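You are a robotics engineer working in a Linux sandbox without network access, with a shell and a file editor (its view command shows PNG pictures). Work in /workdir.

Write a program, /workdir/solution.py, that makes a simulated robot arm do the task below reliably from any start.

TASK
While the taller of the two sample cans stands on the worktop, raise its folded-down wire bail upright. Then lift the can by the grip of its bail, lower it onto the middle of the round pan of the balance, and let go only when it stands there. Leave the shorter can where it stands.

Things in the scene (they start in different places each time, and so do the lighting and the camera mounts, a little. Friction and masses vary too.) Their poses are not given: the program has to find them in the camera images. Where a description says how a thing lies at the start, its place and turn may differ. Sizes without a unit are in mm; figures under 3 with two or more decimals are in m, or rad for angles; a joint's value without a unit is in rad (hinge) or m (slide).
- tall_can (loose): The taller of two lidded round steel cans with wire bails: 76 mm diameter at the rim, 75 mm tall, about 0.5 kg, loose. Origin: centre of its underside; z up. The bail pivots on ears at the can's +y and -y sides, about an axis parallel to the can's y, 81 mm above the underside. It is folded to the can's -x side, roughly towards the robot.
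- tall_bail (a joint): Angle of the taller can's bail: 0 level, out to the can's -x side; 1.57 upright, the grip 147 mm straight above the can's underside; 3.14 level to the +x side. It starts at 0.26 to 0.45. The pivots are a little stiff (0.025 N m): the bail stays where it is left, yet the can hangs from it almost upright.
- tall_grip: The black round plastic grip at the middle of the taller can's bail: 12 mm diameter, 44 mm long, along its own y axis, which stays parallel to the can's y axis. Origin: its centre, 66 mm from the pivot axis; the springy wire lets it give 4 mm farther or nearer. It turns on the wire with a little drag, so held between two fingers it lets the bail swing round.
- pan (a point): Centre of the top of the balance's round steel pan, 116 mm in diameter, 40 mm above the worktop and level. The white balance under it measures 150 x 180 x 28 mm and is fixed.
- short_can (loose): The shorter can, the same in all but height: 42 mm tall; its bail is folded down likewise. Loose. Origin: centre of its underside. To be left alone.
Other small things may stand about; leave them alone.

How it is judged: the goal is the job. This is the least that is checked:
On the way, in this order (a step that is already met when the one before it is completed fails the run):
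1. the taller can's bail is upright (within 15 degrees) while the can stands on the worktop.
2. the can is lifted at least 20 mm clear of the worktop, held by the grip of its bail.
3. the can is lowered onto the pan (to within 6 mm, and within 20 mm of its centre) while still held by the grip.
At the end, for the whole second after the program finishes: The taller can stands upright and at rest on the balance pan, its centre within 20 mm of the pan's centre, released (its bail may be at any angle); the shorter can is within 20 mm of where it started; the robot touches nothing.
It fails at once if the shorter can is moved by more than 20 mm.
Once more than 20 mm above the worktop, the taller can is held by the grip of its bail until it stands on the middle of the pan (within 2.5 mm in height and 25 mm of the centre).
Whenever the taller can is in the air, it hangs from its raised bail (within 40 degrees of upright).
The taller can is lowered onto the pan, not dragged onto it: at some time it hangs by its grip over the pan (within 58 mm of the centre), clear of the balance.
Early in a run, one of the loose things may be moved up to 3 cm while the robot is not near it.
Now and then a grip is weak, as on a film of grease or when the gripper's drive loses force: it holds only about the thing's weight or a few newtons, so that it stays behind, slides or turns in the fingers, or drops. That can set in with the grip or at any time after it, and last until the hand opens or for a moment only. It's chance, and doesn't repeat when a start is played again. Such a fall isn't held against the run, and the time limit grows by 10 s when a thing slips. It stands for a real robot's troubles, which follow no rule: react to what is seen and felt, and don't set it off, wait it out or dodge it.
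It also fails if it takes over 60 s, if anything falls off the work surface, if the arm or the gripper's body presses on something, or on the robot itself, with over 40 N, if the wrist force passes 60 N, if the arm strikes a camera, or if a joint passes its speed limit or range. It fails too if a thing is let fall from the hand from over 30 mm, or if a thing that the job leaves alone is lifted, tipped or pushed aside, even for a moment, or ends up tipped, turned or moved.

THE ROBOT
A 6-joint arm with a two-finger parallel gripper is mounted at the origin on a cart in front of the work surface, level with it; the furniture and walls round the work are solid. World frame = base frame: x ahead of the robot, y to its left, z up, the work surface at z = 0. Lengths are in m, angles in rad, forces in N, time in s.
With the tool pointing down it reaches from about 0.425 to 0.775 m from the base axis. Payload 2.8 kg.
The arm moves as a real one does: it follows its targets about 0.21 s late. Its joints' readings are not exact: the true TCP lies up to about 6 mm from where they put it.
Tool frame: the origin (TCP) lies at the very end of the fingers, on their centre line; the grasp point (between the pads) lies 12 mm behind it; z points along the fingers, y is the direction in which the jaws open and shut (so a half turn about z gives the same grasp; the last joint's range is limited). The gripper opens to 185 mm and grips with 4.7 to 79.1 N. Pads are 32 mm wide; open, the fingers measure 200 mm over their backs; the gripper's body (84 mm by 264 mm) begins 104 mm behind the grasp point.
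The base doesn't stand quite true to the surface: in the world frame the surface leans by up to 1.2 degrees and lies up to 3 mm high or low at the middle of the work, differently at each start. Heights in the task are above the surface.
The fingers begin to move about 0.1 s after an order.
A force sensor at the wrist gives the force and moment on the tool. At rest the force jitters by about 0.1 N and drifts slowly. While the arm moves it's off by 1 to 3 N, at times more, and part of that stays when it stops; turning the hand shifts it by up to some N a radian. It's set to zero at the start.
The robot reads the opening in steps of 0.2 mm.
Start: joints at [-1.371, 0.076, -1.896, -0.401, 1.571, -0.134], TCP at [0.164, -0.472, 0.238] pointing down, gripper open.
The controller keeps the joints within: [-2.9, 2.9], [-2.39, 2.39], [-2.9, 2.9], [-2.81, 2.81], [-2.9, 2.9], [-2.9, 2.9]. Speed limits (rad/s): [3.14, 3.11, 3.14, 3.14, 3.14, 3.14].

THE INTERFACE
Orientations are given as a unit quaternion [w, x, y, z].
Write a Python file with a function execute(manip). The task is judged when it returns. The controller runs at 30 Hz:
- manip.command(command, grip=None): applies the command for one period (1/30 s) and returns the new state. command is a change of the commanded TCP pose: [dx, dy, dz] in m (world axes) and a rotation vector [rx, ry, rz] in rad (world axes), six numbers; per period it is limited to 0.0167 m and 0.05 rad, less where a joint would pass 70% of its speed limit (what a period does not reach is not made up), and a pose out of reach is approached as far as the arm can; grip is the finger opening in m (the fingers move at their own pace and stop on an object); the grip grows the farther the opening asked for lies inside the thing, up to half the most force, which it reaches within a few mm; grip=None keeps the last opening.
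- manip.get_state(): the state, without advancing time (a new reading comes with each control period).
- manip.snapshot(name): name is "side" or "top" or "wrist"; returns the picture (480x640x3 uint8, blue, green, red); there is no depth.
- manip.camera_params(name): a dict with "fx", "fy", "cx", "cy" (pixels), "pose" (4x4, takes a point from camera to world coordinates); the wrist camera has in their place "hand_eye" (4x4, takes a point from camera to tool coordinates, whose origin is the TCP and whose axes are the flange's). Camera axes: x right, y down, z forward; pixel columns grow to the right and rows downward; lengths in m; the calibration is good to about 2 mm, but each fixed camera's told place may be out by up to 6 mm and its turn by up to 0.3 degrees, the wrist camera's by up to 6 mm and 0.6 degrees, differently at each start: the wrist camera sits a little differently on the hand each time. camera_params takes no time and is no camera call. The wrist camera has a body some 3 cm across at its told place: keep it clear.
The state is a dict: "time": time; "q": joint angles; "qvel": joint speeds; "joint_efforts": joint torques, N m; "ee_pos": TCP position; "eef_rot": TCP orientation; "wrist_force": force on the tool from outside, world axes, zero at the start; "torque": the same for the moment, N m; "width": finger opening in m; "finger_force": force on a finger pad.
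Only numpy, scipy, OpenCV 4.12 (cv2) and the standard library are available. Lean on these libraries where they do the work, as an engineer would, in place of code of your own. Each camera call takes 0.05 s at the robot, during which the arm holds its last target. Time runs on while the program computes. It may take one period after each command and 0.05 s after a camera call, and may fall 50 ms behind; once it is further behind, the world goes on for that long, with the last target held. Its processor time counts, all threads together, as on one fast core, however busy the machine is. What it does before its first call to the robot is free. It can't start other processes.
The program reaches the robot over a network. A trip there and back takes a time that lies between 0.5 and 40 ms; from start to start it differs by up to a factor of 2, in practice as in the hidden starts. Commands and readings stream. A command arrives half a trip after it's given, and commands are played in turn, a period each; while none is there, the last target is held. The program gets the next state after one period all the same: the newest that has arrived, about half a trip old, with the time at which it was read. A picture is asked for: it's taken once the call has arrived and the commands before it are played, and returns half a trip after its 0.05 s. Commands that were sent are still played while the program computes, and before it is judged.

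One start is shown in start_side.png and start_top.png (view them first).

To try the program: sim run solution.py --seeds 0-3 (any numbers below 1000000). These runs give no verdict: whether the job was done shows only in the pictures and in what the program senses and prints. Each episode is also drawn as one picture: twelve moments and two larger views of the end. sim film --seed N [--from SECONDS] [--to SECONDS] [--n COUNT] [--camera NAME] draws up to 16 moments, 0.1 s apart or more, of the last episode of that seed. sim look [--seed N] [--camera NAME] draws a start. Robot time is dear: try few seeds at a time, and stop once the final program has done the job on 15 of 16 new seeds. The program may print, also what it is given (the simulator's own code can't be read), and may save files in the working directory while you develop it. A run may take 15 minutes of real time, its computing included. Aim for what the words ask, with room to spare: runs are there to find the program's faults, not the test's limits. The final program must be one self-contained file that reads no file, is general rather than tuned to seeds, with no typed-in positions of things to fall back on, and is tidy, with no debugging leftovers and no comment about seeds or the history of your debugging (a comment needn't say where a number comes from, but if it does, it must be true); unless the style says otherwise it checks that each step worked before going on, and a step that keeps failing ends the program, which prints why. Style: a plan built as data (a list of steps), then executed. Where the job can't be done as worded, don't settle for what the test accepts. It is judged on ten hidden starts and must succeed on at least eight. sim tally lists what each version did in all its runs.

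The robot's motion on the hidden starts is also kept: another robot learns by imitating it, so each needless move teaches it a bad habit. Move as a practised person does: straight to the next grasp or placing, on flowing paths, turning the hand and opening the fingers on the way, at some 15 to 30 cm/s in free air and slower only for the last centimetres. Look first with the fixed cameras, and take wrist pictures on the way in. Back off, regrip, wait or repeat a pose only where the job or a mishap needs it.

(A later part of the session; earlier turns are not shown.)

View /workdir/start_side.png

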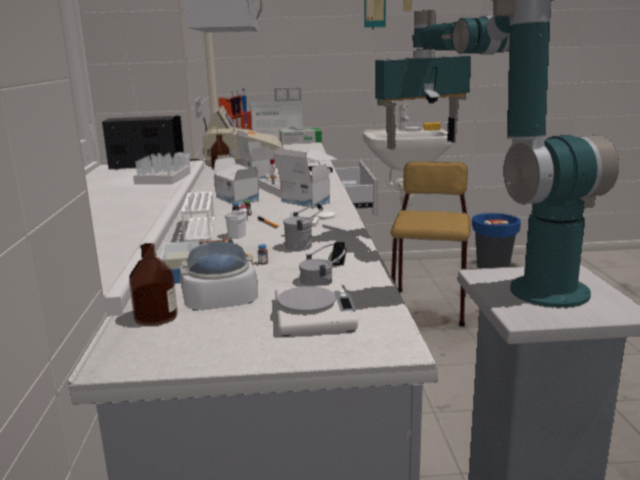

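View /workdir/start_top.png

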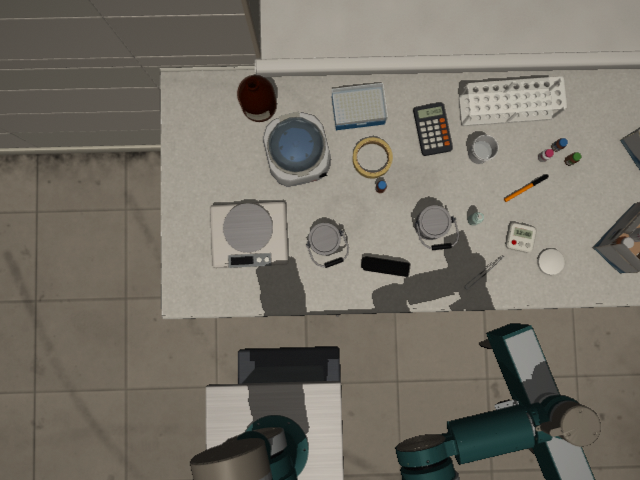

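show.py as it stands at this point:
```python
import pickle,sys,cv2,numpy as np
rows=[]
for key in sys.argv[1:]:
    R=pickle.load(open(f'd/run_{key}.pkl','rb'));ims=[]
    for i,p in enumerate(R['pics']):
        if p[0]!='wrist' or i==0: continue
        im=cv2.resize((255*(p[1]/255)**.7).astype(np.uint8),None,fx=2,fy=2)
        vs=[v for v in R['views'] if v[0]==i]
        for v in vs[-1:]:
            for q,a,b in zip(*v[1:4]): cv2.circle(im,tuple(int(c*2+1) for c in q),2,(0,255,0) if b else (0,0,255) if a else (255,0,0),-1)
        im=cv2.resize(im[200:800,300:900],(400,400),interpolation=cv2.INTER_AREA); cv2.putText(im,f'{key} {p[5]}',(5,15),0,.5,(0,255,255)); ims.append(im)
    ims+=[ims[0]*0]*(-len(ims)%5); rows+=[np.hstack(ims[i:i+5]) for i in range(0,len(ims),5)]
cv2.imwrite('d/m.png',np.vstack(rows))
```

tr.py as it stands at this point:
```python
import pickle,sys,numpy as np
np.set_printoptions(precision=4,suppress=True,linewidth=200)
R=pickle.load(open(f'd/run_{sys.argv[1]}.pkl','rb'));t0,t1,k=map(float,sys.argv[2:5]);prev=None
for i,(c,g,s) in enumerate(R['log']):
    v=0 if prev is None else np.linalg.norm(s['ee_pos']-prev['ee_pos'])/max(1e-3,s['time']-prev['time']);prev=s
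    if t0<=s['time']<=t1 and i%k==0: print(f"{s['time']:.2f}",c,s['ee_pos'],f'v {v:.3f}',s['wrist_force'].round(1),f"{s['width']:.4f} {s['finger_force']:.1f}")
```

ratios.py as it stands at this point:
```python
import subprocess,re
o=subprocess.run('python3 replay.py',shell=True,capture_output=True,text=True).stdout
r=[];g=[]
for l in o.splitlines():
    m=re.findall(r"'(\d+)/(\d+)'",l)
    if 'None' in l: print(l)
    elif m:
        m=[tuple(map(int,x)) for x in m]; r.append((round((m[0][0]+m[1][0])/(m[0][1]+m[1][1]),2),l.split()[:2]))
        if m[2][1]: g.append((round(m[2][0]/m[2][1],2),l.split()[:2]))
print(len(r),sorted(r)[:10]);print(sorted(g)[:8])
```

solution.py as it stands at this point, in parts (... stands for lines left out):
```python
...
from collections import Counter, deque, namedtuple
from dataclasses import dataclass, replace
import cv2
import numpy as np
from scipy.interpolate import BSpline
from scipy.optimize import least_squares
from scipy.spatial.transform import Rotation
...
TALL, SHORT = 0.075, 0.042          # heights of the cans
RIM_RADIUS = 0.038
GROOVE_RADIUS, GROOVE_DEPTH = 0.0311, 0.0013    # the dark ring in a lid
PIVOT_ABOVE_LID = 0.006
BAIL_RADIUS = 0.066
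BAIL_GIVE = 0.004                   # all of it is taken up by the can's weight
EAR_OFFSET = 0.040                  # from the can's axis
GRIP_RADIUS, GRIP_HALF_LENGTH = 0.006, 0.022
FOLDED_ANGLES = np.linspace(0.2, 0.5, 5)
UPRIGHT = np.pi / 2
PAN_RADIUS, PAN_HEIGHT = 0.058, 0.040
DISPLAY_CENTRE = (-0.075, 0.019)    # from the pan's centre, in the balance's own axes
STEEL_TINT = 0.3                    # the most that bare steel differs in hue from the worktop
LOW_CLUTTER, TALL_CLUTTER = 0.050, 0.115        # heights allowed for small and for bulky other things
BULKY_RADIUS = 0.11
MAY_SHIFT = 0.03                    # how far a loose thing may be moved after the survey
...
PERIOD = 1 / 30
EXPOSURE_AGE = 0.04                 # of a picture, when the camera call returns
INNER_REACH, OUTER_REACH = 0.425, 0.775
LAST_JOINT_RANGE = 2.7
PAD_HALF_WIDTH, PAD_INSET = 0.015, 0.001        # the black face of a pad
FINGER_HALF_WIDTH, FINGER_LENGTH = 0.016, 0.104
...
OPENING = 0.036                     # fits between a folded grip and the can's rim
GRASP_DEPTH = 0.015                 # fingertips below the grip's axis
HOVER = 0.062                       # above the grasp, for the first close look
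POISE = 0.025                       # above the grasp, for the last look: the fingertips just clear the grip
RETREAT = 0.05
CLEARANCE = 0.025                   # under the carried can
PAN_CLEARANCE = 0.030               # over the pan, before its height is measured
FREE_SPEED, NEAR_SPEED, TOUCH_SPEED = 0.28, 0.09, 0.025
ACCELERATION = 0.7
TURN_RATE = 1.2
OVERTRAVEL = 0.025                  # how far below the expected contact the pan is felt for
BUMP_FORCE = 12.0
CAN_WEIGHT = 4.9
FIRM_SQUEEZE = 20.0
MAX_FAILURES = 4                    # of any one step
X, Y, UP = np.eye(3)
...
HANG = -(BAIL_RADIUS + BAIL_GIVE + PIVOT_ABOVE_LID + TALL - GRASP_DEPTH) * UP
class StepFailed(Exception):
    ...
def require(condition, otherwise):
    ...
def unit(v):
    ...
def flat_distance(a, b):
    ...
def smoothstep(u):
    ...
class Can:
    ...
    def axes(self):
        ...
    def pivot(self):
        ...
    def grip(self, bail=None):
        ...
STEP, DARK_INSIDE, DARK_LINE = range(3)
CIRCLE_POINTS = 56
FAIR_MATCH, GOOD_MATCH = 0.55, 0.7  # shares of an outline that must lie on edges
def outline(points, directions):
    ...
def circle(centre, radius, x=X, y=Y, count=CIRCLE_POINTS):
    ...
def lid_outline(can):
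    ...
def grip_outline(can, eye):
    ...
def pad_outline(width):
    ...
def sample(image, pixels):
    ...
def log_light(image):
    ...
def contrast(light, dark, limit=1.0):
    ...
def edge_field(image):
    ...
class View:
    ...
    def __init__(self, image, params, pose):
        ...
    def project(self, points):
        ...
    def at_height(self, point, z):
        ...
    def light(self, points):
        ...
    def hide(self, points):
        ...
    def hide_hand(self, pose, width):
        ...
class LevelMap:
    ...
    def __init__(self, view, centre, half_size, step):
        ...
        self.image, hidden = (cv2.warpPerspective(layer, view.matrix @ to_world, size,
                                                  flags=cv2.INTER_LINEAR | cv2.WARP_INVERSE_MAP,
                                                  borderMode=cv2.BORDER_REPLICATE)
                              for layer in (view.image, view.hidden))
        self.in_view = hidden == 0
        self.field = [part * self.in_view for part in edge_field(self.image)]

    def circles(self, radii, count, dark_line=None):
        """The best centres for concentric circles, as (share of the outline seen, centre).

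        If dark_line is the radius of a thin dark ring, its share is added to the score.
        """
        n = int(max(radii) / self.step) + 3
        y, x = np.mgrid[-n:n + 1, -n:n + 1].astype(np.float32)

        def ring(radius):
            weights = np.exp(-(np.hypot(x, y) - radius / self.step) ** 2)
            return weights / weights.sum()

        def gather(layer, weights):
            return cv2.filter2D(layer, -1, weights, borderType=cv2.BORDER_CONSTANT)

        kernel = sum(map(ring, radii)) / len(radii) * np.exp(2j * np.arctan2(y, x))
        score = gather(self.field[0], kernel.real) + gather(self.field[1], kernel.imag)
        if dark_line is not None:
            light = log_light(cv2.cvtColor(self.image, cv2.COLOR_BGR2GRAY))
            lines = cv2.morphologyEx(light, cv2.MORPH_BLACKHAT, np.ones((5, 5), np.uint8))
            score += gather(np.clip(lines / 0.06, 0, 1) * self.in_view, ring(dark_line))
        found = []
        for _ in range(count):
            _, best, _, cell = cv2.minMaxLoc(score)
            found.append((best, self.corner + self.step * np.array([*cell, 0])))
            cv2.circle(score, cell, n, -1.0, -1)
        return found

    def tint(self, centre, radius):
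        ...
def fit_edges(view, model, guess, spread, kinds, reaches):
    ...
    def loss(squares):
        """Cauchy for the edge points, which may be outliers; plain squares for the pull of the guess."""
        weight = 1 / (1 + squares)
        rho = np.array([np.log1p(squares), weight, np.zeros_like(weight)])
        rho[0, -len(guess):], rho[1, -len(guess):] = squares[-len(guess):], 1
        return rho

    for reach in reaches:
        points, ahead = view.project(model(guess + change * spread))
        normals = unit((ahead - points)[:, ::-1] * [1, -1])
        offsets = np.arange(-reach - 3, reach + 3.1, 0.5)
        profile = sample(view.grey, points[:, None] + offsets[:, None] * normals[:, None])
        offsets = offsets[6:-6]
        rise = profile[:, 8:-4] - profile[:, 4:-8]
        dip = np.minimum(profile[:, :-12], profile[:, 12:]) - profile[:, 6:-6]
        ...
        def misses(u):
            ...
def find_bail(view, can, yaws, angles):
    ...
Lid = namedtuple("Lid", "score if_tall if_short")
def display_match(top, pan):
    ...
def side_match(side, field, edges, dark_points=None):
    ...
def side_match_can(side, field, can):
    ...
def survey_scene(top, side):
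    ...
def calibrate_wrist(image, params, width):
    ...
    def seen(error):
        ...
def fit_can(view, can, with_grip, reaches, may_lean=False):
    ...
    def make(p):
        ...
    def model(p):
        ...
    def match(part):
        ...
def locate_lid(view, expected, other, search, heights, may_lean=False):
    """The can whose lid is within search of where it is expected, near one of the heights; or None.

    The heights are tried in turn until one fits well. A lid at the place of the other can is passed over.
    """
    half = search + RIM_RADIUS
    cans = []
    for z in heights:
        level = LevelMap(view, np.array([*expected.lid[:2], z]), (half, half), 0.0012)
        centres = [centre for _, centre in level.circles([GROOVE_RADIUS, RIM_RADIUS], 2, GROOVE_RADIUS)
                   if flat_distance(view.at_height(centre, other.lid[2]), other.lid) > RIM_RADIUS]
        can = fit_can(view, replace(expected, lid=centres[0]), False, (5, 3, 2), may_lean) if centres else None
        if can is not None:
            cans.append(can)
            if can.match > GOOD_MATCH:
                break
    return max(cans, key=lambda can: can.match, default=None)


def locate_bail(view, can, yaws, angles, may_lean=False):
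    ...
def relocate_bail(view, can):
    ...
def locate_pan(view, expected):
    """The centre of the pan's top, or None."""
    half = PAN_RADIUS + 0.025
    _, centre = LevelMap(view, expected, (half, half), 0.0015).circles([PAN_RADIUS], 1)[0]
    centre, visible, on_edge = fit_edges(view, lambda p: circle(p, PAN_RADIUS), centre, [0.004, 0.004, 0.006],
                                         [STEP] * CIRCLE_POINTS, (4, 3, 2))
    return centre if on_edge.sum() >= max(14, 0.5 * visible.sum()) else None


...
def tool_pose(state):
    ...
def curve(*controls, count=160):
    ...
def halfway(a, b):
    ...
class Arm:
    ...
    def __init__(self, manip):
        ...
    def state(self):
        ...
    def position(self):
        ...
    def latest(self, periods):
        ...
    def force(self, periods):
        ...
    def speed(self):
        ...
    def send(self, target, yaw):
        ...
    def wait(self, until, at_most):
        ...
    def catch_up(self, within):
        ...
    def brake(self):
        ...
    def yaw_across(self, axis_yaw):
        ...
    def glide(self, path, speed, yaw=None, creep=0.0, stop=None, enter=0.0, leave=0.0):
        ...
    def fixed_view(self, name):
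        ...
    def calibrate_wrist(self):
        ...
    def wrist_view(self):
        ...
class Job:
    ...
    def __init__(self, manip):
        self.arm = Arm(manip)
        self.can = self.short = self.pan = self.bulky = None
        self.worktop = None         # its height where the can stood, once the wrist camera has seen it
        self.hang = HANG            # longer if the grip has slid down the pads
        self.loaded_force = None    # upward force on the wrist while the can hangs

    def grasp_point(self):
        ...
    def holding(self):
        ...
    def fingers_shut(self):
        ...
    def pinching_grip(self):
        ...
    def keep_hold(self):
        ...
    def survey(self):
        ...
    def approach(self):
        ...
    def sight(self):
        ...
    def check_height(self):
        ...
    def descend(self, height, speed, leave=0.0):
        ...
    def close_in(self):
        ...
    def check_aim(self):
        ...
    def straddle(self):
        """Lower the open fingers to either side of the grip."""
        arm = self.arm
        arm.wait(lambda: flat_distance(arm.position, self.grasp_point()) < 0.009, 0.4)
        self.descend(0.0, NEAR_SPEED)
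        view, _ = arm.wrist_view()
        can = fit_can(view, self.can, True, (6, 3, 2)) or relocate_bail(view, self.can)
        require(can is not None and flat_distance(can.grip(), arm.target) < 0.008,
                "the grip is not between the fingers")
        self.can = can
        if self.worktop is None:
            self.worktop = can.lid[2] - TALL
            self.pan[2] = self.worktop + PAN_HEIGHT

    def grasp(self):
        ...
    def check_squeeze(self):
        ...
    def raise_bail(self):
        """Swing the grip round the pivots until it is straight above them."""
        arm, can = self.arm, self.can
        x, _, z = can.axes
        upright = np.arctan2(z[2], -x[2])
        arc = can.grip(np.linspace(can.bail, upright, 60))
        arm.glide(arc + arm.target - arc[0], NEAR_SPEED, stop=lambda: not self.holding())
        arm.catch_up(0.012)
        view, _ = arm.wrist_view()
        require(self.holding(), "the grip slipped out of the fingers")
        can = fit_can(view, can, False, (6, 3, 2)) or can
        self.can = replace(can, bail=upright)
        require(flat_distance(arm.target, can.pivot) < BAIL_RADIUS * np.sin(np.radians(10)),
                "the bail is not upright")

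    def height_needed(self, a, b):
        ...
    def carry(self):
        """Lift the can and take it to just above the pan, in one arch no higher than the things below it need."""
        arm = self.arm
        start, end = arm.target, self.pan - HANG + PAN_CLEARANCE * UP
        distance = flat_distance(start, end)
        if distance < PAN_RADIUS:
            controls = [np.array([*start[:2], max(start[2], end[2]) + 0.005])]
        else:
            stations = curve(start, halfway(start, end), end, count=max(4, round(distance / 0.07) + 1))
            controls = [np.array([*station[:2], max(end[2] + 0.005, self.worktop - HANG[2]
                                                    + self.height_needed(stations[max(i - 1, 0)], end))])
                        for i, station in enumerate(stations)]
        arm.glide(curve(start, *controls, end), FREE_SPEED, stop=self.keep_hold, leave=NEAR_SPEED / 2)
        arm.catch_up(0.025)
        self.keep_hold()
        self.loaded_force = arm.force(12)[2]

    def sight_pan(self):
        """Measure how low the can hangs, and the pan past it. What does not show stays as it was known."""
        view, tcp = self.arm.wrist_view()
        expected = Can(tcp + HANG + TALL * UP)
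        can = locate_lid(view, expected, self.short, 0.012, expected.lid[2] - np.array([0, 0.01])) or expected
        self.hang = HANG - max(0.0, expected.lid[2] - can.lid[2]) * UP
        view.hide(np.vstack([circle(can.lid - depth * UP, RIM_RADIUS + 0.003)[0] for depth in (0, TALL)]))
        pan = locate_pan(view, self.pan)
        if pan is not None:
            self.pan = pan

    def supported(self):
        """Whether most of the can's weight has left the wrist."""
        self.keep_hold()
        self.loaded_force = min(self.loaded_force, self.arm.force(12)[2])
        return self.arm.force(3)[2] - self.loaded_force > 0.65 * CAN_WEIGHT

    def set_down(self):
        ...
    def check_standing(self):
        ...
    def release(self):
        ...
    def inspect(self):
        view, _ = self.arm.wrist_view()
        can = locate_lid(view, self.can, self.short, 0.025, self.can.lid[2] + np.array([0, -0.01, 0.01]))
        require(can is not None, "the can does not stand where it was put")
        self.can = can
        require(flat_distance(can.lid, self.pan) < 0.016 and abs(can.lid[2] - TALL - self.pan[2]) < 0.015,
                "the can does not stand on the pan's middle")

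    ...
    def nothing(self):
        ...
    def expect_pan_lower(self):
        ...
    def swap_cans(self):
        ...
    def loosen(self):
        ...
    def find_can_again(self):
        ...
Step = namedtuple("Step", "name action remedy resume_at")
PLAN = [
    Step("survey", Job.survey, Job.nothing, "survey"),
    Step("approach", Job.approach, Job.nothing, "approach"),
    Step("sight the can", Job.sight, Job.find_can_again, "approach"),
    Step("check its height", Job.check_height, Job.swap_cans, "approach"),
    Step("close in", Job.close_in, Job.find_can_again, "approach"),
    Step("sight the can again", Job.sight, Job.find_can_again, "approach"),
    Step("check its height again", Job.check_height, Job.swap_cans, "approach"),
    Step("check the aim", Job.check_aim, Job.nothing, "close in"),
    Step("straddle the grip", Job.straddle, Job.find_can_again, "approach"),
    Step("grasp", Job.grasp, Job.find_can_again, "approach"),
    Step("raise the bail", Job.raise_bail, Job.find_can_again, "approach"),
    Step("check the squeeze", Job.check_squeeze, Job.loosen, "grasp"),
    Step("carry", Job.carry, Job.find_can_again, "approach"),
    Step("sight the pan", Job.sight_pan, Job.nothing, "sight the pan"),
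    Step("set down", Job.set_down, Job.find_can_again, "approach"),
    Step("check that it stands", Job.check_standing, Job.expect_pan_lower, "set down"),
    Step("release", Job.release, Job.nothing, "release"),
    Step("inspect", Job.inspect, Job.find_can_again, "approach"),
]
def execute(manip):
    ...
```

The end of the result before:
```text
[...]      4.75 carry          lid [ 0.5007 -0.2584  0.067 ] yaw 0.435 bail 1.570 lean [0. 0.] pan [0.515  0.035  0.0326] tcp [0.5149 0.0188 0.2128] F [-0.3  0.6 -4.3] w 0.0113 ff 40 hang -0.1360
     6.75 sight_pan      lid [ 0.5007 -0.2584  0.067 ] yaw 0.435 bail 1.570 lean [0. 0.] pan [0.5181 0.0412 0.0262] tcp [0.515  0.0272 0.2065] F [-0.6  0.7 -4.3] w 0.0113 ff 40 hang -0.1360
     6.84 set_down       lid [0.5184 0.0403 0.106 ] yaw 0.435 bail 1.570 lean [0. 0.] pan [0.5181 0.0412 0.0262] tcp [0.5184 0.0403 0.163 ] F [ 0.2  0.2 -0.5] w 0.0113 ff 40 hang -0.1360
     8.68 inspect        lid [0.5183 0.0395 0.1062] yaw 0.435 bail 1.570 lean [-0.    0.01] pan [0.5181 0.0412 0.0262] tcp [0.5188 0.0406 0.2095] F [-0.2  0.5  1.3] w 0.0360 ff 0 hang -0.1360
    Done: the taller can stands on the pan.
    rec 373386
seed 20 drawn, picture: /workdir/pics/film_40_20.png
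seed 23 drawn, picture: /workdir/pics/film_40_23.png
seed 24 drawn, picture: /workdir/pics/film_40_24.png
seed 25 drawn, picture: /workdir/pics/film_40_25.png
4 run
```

```bash
cd /workdir; python3 show.py 359450 350889 373386; python3 tr.py 350889 7.0 8.9 1 | cut -c1-110;  python3 tr.py 373386 7.2 8.0 1 | cut -c1-110
```

View /workdir/d/m.png

```text
7.00 [0.4701 0.0019 0.2361] [ 0.4809 -0.0605  0.237 ] v 0.280 [-0.8  1.5 -4. ] 0.0113 39.6
7.03 [0.4689 0.0092 0.2361] [ 0.4794 -0.0513  0.237 ] v 0.279 [-0.1  1.5 -3.7] 0.0113 39.5
7.07 [0.4679 0.0158 0.236 ] [ 0.478  -0.0422  0.237 ] v 0.277 [ 0.2  1.5 -3.1] 0.0113 39.6
7.10 [0.4669 0.0216 0.2355] [ 0.4765 -0.0332  0.237 ] v 0.273 [-0.3  1.4 -3.3] 0.0113 39.6
7.13 [0.4661 0.0266 0.2342] [ 0.4751 -0.0245  0.237 ] v 0.265 [-0.   0.4 -3.8] 0.0113 39.6
7.17 [0.4654 0.031  0.2324] [ 0.4737 -0.0161  0.237 ] v 0.253 [ 1.1  0.2 -5.1] 0.0113 39.6
7.20 [0.4648 0.0348 0.23  ] [ 0.4724 -0.0082  0.2369] v 0.240 [ 0.4  0.6 -3.8] 0.0113 39.6
7.23 [0.4643 0.0381 0.227 ] [ 0.4712 -0.0009  0.2368] v 0.223 [-1.   0.6 -3.6] 0.0113 39.6
7.27 [0.4639 0.0409 0.2234] [0.4702 0.0059 0.2364] v 0.205 [-0.9  1.3 -3.3] 0.0113 39.5
7.30 [0.4635 0.0433 0.219 ] [0.4693 0.012  0.2357] v 0.188 [ 0.6  1.3 -4.3] 0.0113 39.6
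7.33 [0.4632 0.0451 0.2138] [0.4685 0.0176 0.2346] v 0.173 [-0.2  1.2 -4.6] 0.0113 39.6
7.37 [0.463  0.0463 0.2088] [0.4677 0.0226 0.2331] v 0.158 [-0.   0.4 -5.2] 0.0113 39.6
7.40 [0.4629 0.0469 0.2045] [0.4671 0.0271 0.2315] v 0.143 [-0.4  0.4 -4.1] 0.0113 39.6
7.43 [0.4629 0.0472 0.2009] [0.4666 0.031  0.2296] v 0.131 [-0.6  2.  -2.7] 0.0113 39.6
7.47 [0.4628 0.0473 0.1981] [0.4662 0.0343 0.227 ] v 0.128 [-0.4  0.8 -3.1] 0.0113 39.5
7.50 [0.4628 0.0474 0.196 ] [0.4657 0.0372 0.2237] v 0.131 [-0.2  0.7 -3.6] 0.0113 39.6
7.53 [0.4628 0.0474 0.1955] [0.4651 0.0395 0.22  ] v 0.133 [ 0.8  0.7 -3.2] 0.0113 39.5
7.57 [0.4628 0.0474 0.1955] [0.4645 0.0413 0.2161] v 0.131 [-0.4 -0.1 -3.5] 0.0113 39.6
7.68 [0.4627 0.0461 0.1945] [0.4627 0.0451 0.2048] v 0.102 [-0.6  0.6 -5.6] 0.0113 39.6
7.72 [0.4625 0.0446 0.1927] [0.4627 0.0456 0.203 ] v 0.058 [-0.2  0.7 -5.2] 0.0113 39.6
7.75 [0.4623 0.0432 0.19  ] [0.4627 0.0459 0.2016] v 0.043 [-0.4  1.  -5.1] 0.0113 39.6
7.78 [0.4622 0.0422 0.1872] [0.463  0.0459 0.2005] v 0.034 [-0.1  0.9 -4.7] 0.0113 39.6
7.82 [0.4621 0.0414 0.1843] [0.4632 0.0459 0.1995] v 0.031 [-0.4  0.5 -4.1] 0.0113 39.6
7.85 [0.462  0.0408 0.1814] [0.4634 0.0459 0.1983] v 0.035 [-0.1  0.1 -3.9] 0.0113 39.5
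7.88 [0.462  0.0404 0.1792] [0.4635 0.0458 0.1968] v 0.045 [ 0.3  0.3 -3.2] 0.0113 39.5
7.92 [0.462  0.0402 0.1779] [0.4635 0.0455 0.1949] v 0.058 [ 0.1  0.3 -3.1] 0.0113 39.6
7.95 [0.462 0.04  0.177] [0.4633 0.045  0.1926] v 0.071 [ 0.3  0.4 -3. ] 0.0113 39.5
7.98 [0.462  0.0399 0.1762] [0.463  0.0443 0.1901] v 0.080 [-0.3  0.6 -3.8] 0.0113 39.6
8.02 [0.4619 0.0398 0.1754] [0.4625 0.0436 0.1875] v 0.082 [ 0.4  0.5 -3.3] 0.0113 39.5
8.05 [0.4619 0.0397 0.1746] [0.4621 0.0429 0.185 ] v 0.077 [ 0.1 -0.  -3.8] 0.0113 39.6
8.08 [0.4619 0.0396 0.1737] [0.4618 0.0423 0.1829] v 0.068 [ 0.4  0.1 -5.1] 0.0113 39.6
8.12 [0.4619 0.0395 0.1729] [0.4617 0.0417 0.1811] v 0.056 [ 0.2  0.3 -4.9] 0.0113 39.6
8.15 [0.4619 0.0394 0.1721] [0.4616 0.0412 0.1797] v 0.046 [-0.3  0.4 -4.6] 0.0113 39.6
8.18 [0.4619 0.0394 0.1713] [0.4617 0.0408 0.1785] v 0.038 [ 0.1  0.1 -4.6] 0.0113 39.6
8.22 [0.4619 0.0393 0.1704] [0.4618 0.0404 0.1775] v 0.032 [ 0.2  0.  -4.8] 0.0113 39.6
8.25 [0.4619 0.0392 0.1696] [0.462  0.0401 0.1766] v 0.029 [-0.1 -0.2 -4.3] 0.0113 39.6
8.28 [0.4619 0.0391 0.1688] [0.4621 0.0398 0.1757] v 0.028 [-0.4  0.2 -4.4] 0.0113 39.6
8.32 [0.4619 0.0391 0.1679] [0.4621 0.0396 0.1749] v 0.027 [ 0.1 -0.1 -4.4] 0.0113 39.6
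8.35 [0.4618 0.039  0.1671] [0.4621 0.0394 0.174 ] v 0.027 [ 0.  -0.  -4.4] 0.0113 39.6
8.38 [0.4618 0.0389 0.1663] [0.4622 0.0392 0.1732] v 0.025 [-1.   0.1 -1.7] 0.0113 39.6
8.42 [0.4618 0.0389 0.1654] [0.4624 0.0391 0.1725] v 0.021 [-0.5  0.  -0.9] 0.0113 39.5
8.45 [0.4618 0.0388 0.1646] [0.4626 0.039  0.1719] v 0.020 [-0.4  0.4 -0.6] 0.0113 39.5
8.48 [0.4618 0.0388 0.1699] [0.4627 0.0388 0.1712] v 0.022 [-0.5  0.9 -0.3] 0.0113 39.6
8.52 [0.4618 0.0388 0.1699] [0.4627 0.0388 0.1704] v 0.025 [-0.3  1.  -0.3] 0.0113 39.5
8.55 [0.4618 0.0388 0.1699] [0.4625 0.0387 0.1695] v 0.026 [ 0.2  1.1 -0.9] 0.0113 39.6
8.58 [0.4618 0.0388 0.1699] [0.4622 0.0386 0.169 ] v 0.018 [ 0.1  0.7 -1.3] 0.0113 39.5
8.62 [0.4618 0.0388 0.1699] [0.4622 0.0386 0.169 ] v 0.003 [0.2 1.  0.6] 0.0113 39.5
8.65 [0.4618 0.0388 0.1699] [0.4622 0.0385 0.169 ] v 0.002 [ 0.1  1.1 -0.6] 0.0113 39.5
8.68 [0.4618 0.0388 0.1699] [0.4622 0.0385 0.169 ] v 0.001 [ 0.2  1.  -0.3] 0.0113 39.6
8.72 [0.4618 0.0388 0.1699] [0.4622 0.0385 0.169 ] v 0.001 [0.1 1.  0.1] 0.0115 12.1
8.75 [0.4618 0.0388 0.1699] [0.4622 0.0384 0.169 ] v 0.002 [0.1 0.2 0. ] 0.0144 0.0
8.78 [0.4618 0.0388 0.1699] [0.462  0.0384 0.1689] v 0.007 [0.4 0.  0.2] 0.0190 0.0
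8.82 [0.4618 0.0388 0.1699] [0.4617 0.0384 0.1686] v 0.013 [ 0.3 -0.1  0.3] 0.0242 0.0
8.85 [0.4618 0.0388 0.1707] [0.4614 0.0384 0.1684] v 0.012 [ 0.4 -0.  -0.1] 0.0298 0.0
8.88 [0.4618 0.0388 0.1722] [0.4611 0.0384 0.1683] v 0.008 [ 0.2  0.1 -0.2] 0.0329 0.0
7.21 [0.5177 0.0404 0.1708] [0.5173 0.0369 0.1899] v 0.085 [ 0.6  0.1 -3.8] 0.0113 39.5
7.24 [0.5177 0.0404 0.17  ] [0.5173 0.0374 0.187 ] v 0.089 [ 0.5  0.3 -4.1] 0.0113 39.5
7.28 [0.5177 0.0405 0.1692] [0.5173 0.0379 0.1841] v 0.090 [-0.4  0.1 -4.4] 0.0113 39.5
7.31 [0.5178 0.0405 0.1683] [0.5172 0.0383 0.1812] v 0.087 [ 0.2  0.3 -4.7] 0.0113 39.5
7.34 [0.5178 0.0406 0.1675] [0.5171 0.0387 0.1786] v 0.079 [-0.1  0.4 -5.3] 0.0113 39.5
7.38 [0.5178 0.0406 0.1667] [0.517  0.039  0.1763] v 0.069 [-0.9 -0.4 -5.8] 0.0113 39.5
7.41 [0.5178 0.0406 0.1658] [0.517  0.0392 0.1745] v 0.057 [-0.8 -0.3 -5.4] 0.0113 39.5
7.44 [0.5178 0.0407 0.165 ] [0.5171 0.0394 0.1729] v 0.046 [-0.4 -0.  -5.1] 0.0113 39.5
7.47 [0.5179 0.0407 0.1642] [0.5173 0.0395 0.1717] v 0.037 [-0.6  0.2 -4.7] 0.0113 39.5
7.51 [0.5179 0.0407 0.1633] [0.5175 0.0397 0.1707] v 0.031 [-0.1  0.4 -4.7] 0.0113 39.5
7.54 [0.5179 0.0408 0.1625] [0.5177 0.0398 0.1698] v 0.028 [-0.   0.2 -4.4] 0.0113 39.5
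7.58 [0.5179 0.0408 0.1617] [0.5178 0.0399 0.1689] v 0.026 [-0.1  0.3 -4.5] 0.0113 39.5
7.61 [0.5179 0.0408 0.1608] [0.518  0.0399 0.1681] v 0.026 [-0.  -0.2 -4.7] 0.0113 39.5
7.64 [0.5179 0.0409 0.16  ] [0.5181 0.04   0.1673] v 0.024 [-0.2  0.1 -2.3] 0.0113 39.5
7.67 [0.5179 0.0409 0.1592] [0.5184 0.0401 0.1667] v 0.021 [-0.6  0.5 -1.1] 0.0113 39.5
7.71 [0.518  0.0409 0.1583] [0.5186 0.0401 0.166 ] v 0.020 [-0.7  0.5 -1. ] 0.0113 39.5
7.74 [0.518  0.0409 0.164 ] [0.5187 0.0402 0.1653] v 0.022 [-1.   0.3 -0.4] 0.0113 39.5
7.78 [0.518  0.0409 0.164 ] [0.5188 0.0402 0.1645] v 0.025 [-0.9  0.2 -0.2] 0.0113 39.5
7.81 [0.518  0.0409 0.164 ] [0.5186 0.0403 0.1636] v 0.027 [ 0.2  0.2 -0.5] 0.0113 39.5
7.84 [0.518  0.0409 0.164 ] [0.5184 0.0403 0.163 ] v 0.019 [ 0.5 -0.5 -1. ] 0.0113 39.5
7.88 [0.518  0.0409 0.164 ] [0.5184 0.0403 0.163 ] v 0.000 [-0.1 -0.5  0.5] 0.0113 39.5
7.91 [0.518  0.0409 0.164 ] [0.5184 0.0403 0.163 ] v 0.002 [-0.  -0.4 -0.6] 0.0113 39.5
7.94 [0.518  0.0409 0.164 ] [0.5184 0.0403 0.163 ] v 0.001 [-0.1 -0.3  0.5] 0.0113 39.5
7.97 [0.518  0.0409 0.164 ] [0.5184 0.0403 0.163 ] v 0.000 [ 0.2 -0.3 -0.1] 0.0113 39.5
```

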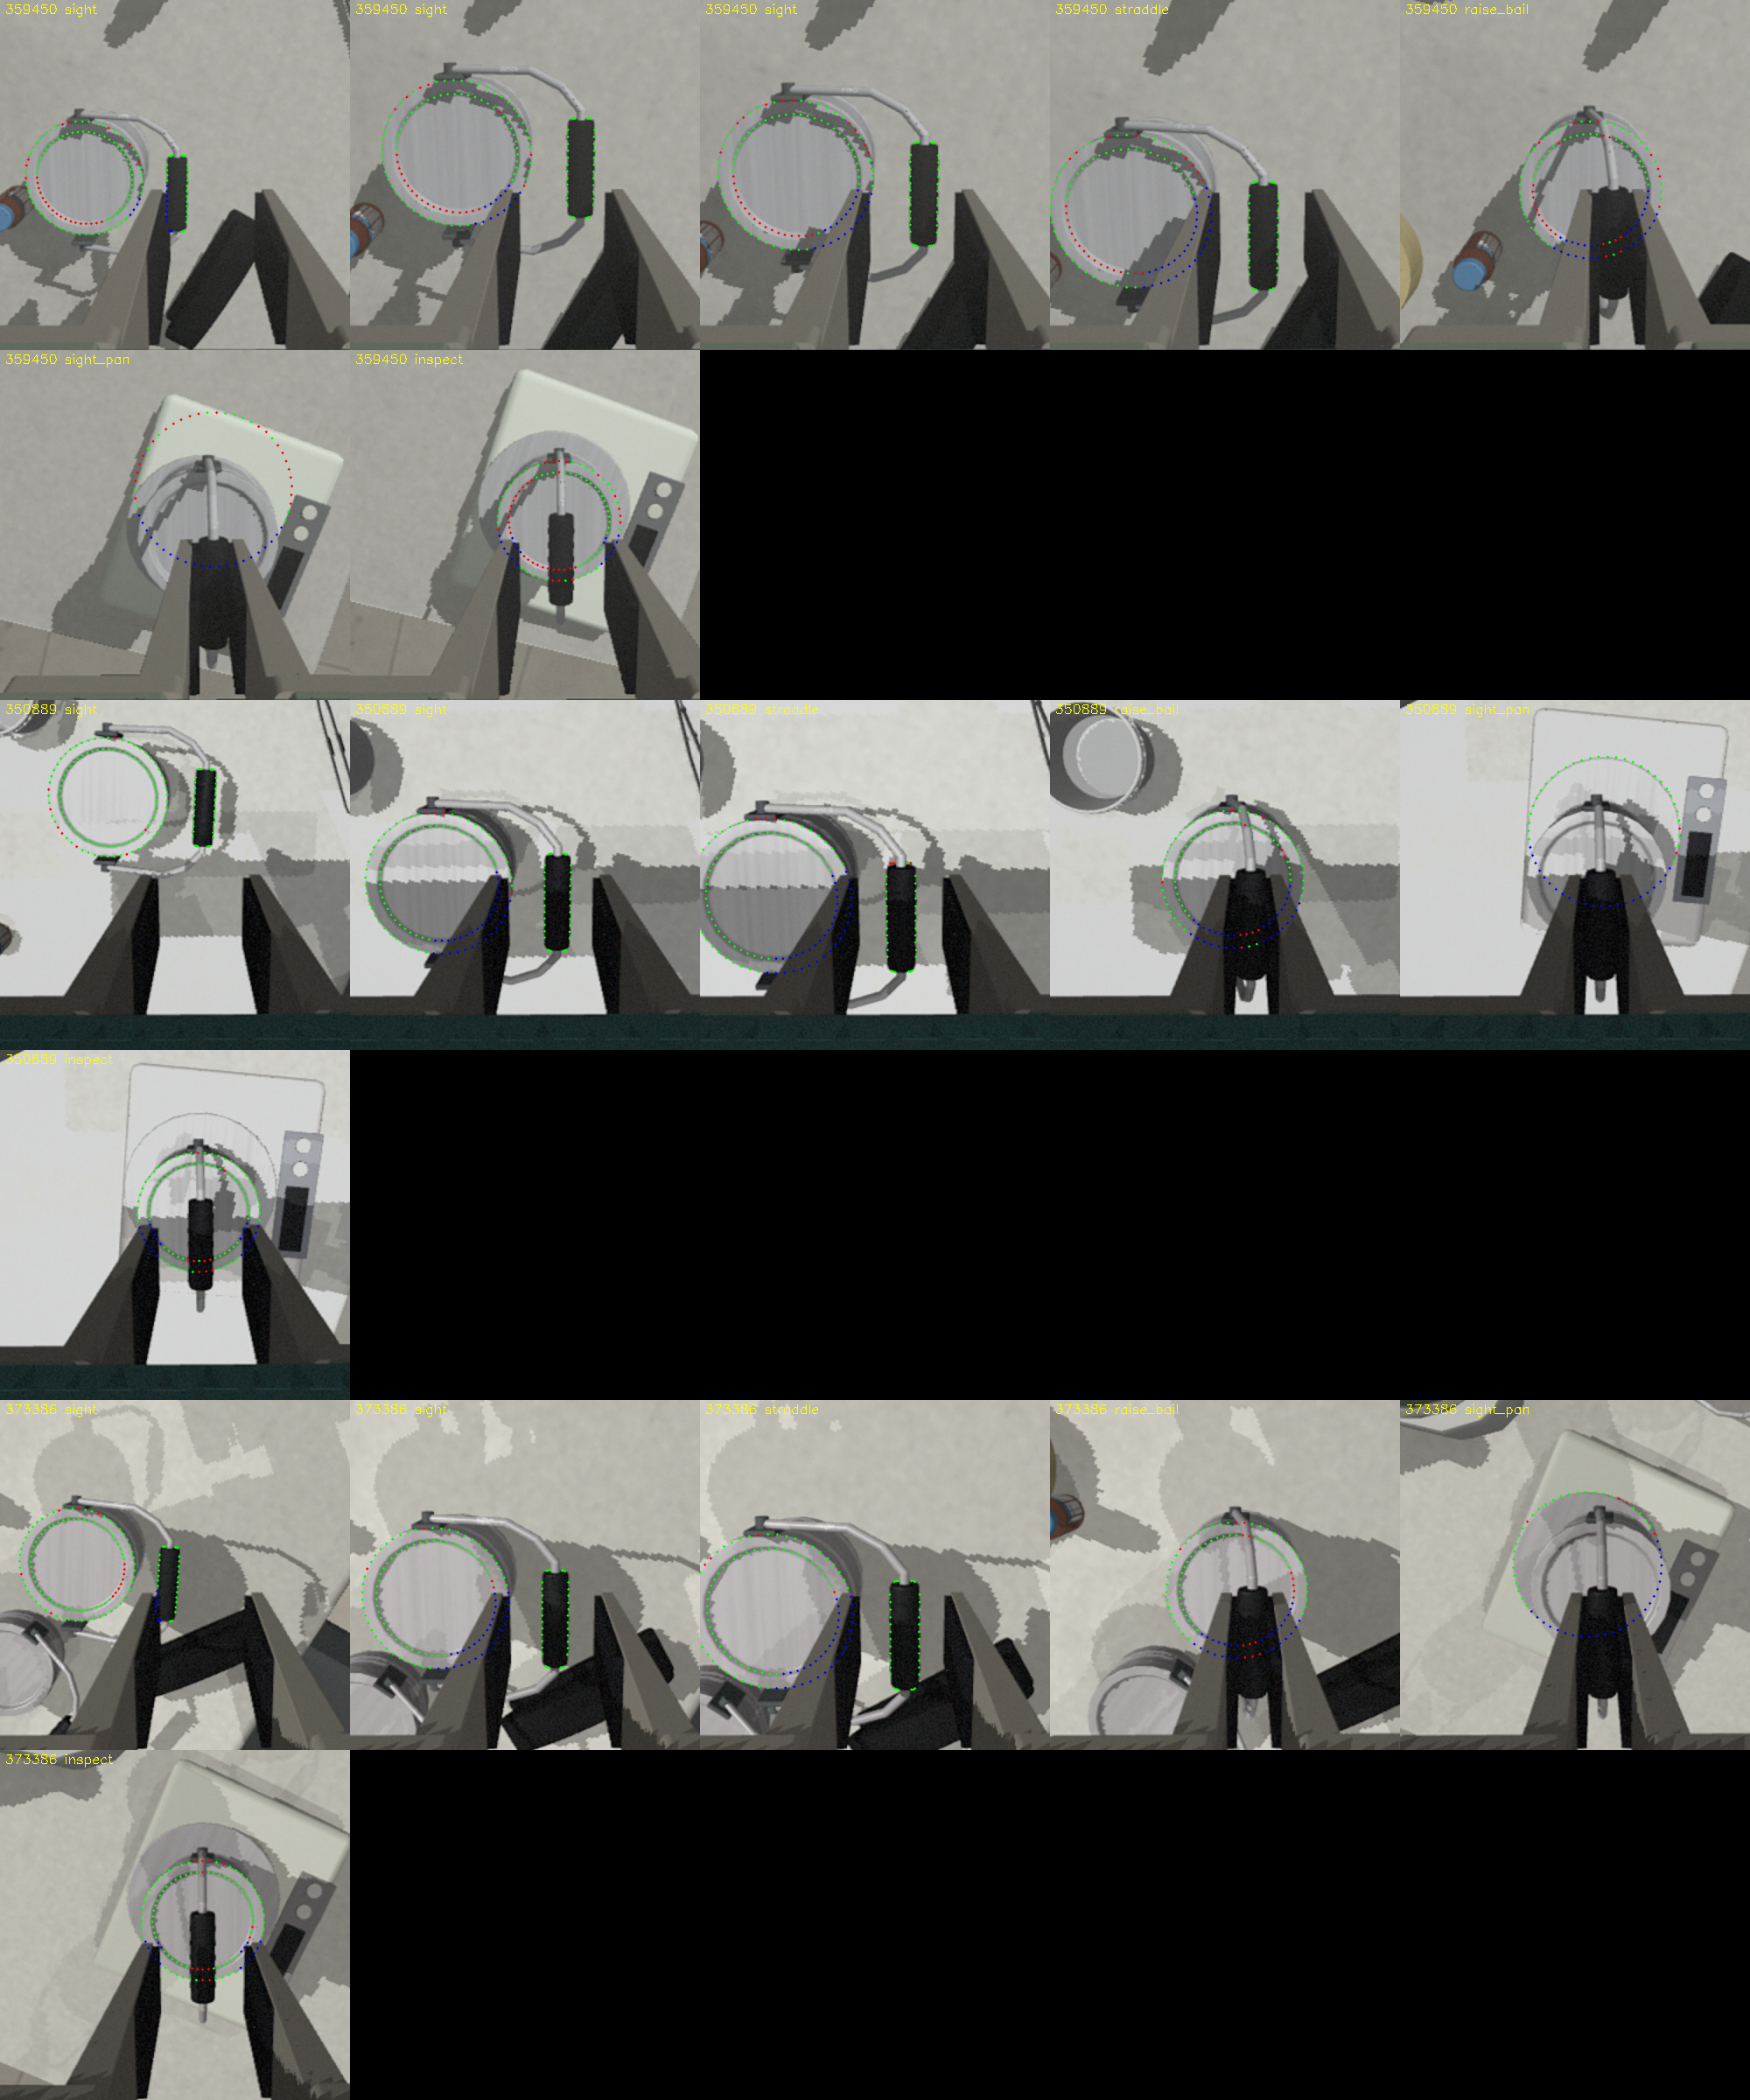

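```bash
cd /workdir; python3 - <<'E'
s=open('solution.py').read()
def rep(a,b):
    global s
    assert s.count(a)==1,(a,s.count(a)); s=s.replace(a,b)
rep('''        self.can = replace(can, bail=upright)
''','''        self.can = replace(can, bail=upright)
        self.unloaded_force = arm.force(12)[2]
''')
rep("        self.loaded_force = None    # upward force on the wrist while the can hangs\n","        self.pan_seen = False       # by the wrist camera\n        self.unloaded_force = self.loaded_force = None      # upward on the wrist, without and with the can\n")
rep("        return self.arm.force(3)[2] - self.loaded_force > 0.65 * CAN_WEIGHT","        weight = np.clip(self.unloaded_force - self.loaded_force, 0.75 * CAN_WEIGHT, 1.3 * CAN_WEIGHT)\n        return self.arm.force(3)[2] - self.loaded_force > 0.62 * weight")
rep("        arm.catch_up(0.025)\n","        arm.wait(lambda: flat_distance(arm.position, end) < 0.012, 0.5)\n")
rep('''        view.hide(np.vstack([circle(can.lid - depth * UP, RIM_RADIUS + 0.003)[0] for depth in (0, TALL)]))
        pan = locate_pan(view, self.pan)
        if pan is not None:
            self.pan = pan
''','''        self.measure_pan(view, can)

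    def measure_pan(self, view, can):
        view.hide(np.vstack([circle(can.lid - depth * UP, RIM_RADIUS + 0.002)[0] for depth in (0, TALL)]))
        pan = locate_pan(view, self.pan)
        if pan is not None:
            self.pan, self.pan_seen = pan, True
''')
rep('''        self.can = can
        require(flat_distance(can.lid, self.pan) < 0.016''','''        self.can = can
        if not self.pan_seen:
            self.measure_pan(view, can)
        require(flat_distance(can.lid, self.pan) < 0.016''')
rep("def circles(self, radii, count, dark_line=None):","def circles(self, radii, count, within=np.inf, dark_line=None):")
rep("        If dark_line is the radius","        Only centres within the given distance of the map's middle count.\n        If dark_line is the radius")
rep("        found = []\n        for _ in range(count)","""        rows, columns = np.indices(score.shape)
        score[np.hypot(rows - score.shape[0] / 2, columns - score.shape[1] / 2) * self.step > within] = -1.0
        found = []
        for _ in range(count)""")
rep("2, GROOVE_RADIUS)\n                   if flat","2, 1.2 * search, GROOVE_RADIUS)\n                   if score > 0 and flat")
rep("[centre for _, centre in level","[centre for score, centre in level")
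rep("    half = PAN_RADIUS + 0.025\n","    search = 0.025\n    half = PAN_RADIUS + search\n")
rep(".circles([PAN_RADIUS], 1)[0]",".circles([PAN_RADIUS], 1, search)[0]")
rep("max(14, 0.5 * visible.sum())","max(14, 0.6 * visible.sum())")
open('solution.py','w').write(s)
E
python3 ratios.py | tail -2; python3 replay.py | grep -e pan -e 359450 | sed 's/array//g'
cp solution.py s_bak.py
sed -i 's/dip = np.minimum(profile\[:, :-12\], profile\[:, 12:\]) - profile\[:, 6:-6\]/dip = (profile[:, :-12] + profile[:, 12:]) \/ 2 - profile[:, 6:-6]/' solution.py; echo ---mean; python3 ratios.py | tail -2; python3 replay.py 359450 swap | sed 's/array//g' | head -10; cp s_bak.py solution.py
```

```text
126 [(0.61, ['359450', 'inspect']), (0.62, ['378326', 'find_can_again']), (0.62, ['drop378326', 'find_can_again']), (0.64, ['378326', 'sight']), (0.64, ['drop378326', 'sight']), (0.7, ['359450', 'raise_bail']), (0.71, ['343196', 'inspect']), (0.71, ['359450', 'sight']), (0.71, ['359450', 'straddle']), (0.73, ['343065', 'inspect'])]
[(0.59, ['355017', 'sight']), (0.65, ['drop355017', 'sight']), (0.67, ['362998', 'straddle']), (0.75, ['370397', 'straddle']), (0.75, ['drop370397', 'straddle']), (0.78, ['370397', 'sight']), (0.78, ['378326', 'straddle']), (0.78, ['drop370397', 'sight'])]
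343065 pan [0.4186 0.138  0.03  ] 29 31
343196 pan [0.5658 0.1246 0.0316] 21 23
346828 pan [0.4981 0.0337 0.0371] 31 32
350889 pan [0.4634 0.0393 0.037 ] 31 33
350947 pan [0.4242 0.0151 0.0367] 26 32
355017 pan [0.4813 0.1001 0.0353] 24 28
355017 pan [0.4812 0.099  0.036 ] 32 34
357951 pan [0.4974 0.104  0.0358] 29 31
359450 sight          (([ 0.5379, -0.3315,  0.07  ]), 0.26, 0.36, ([-0.005,  0.   ]), ([ 0.4782, -0.3473,  0.0993])) ['44/52', '38/56', '25/25'] 0.079
359450 sight          (([ 0.5351, -0.3552,  0.0707]), 0.264, 0.365, ([-0.004, -0.006]), ([ 0.4754, -0.3712,  0.1   ])) ['42/48', '31/50', '36/36'] 0.079
359450 sight          (([ 0.5352, -0.3566,  0.0716]), 0.259, 0.355, ([-0.003, -0.004]), ([ 0.4753, -0.3723,  0.1004])) ['35/45', '30/47', '36/36'] 0.167
359450 straddle       (([ 0.5351, -0.3547,  0.0702]), 0.259, 0.36, ([-0.007, -0.009]), ([ 0.4752, -0.3704,  0.0991])) ['32/39', '25/41', '36/36'] 0.077
359450 raise_bail     (([ 0.5359, -0.3556,  0.0711]), 0.259, 0.36, ([0.001, 0.002]), ([ 0.4762, -0.3715,  0.1004])) ['33/42', '24/40', '0/0'] 0.04
359450 pan None 12 34
359450 inspect        (([0.4466, 0.1206, 0.1053]), 0.259, 1.577, ([-0.001,  0.002]), ([0.4471, 0.1208, 0.1773])) ['31/44', '26/50', '0/0'] 0.038
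362998 pan [0.4526 0.0191 0.0329] 30 32
370397 pan [0.5053 0.1449 0.044 ] 32 32
373386 pan [0.5182 0.0413 0.0257] 26 29
374402 pan [0.5788 0.1202 0.0397] 27 31
388260 pan [0.4592 0.0123 0.0374] 29 32
392821 pan [0.4911 0.1132 0.0317] 34 34
drop355017 pan [0.4819 0.1001 0.035 ] 24 28
drop355017 pan [0.4811 0.0994 0.0356] 30 33
drop370397 pan [0.5053 0.1449 0.044 ] 32 32
swap pan [0.4592 0.0123 0.0374] 29 32
---mean
124 [(0.64, ['359450', 'inspect']), (0.64, ['378326', 'sight']), (0.64, ['drop378326', 'sight']), (0.68, ['359450', 'sight']), (0.69, ['359450', 'sight']), (0.72, ['359450', 'raise_bail']), (0.74, ['359450', 'straddle']), (0.75, ['343196', 'inspect']), (0.75, ['343196', 'straddle']), (0.76, ['359450', 'sight'])]
[(0.63, ['355017', 'sight']), (0.67, ['362998', 'straddle']), (0.67, ['drop355017', 'sight']), (0.75, ['370397', 'straddle']), (0.75, ['drop370397', 'straddle']), (0.78, ['370397', 'sight']), (0.78, ['378326', 'straddle']), (0.78, ['drop370397', 'sight'])]
359450 sight          (([ 0.538 , -0.3311,  0.0693]), 0.265, 0.358, ([-0.009, -0.004]), ([ 0.4782, -0.347 ,  0.0984])) ['38/52', '35/56', '25/25'] 0.077
359450 sight          (([ 0.5351, -0.3552,  0.0708]), 0.264, 0.364, ([-0.004, -0.005]), ([ 0.4754, -0.3712,  0.1001])) ['42/48', '32/50', '36/36'] 0.075
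359450 sight          (([ 0.5352, -0.3566,  0.0715]), 0.259, 0.356, ([-0.003, -0.004]), ([ 0.4753, -0.3723,  0.1003])) ['34/45', '29/46', '36/36'] 0.208
359450 straddle       (([ 0.5351, -0.3547,  0.0703]), 0.259, 0.359, ([-0.007, -0.007]), ([ 0.4752, -0.3704,  0.0991])) ['30/39', '29/41', '36/36'] 0.078
359450 raise_bail     (([ 0.5359, -0.3557,  0.0714]), 0.259, 0.36, ([0.   , 0.002]), ([ 0.4763, -0.3715,  0.1008])) ['34/42', '25/40', '0/0'] 0.039
359450 pan None 12 34
359450 inspect        (([0.4465, 0.1206, 0.1053]), 0.259, 1.577, ([-0.003,  0.001]), ([0.4471, 0.1209, 0.1773])) ['32/44', '28/50', '0/0'] 0.038
swap sight          (([ 0.4998, -0.1423,  0.0341]), -0.045, 0.424, ([0.002, 0.003]), ([ 0.4398, -0.1397,  0.0674])) ['43/46', '49/49', '36/36'] 0.212
swap sight          (([ 0.4995, -0.1431,  0.0363]), -0.046, 0.422, ([0.001, 0.003]), ([ 0.4394, -0.1403,  0.0695])) ['40/43', '43/43', '36/36'] 0.211
swap sight          (([ 0.4993, -0.143 ,  0.0365]), -0.047, 0.418, ([0.002, 0.005]), ([ 0.4392, -0.1402,  0.0697])) ['37/40', '40/40', '36/36'] 0.077
```

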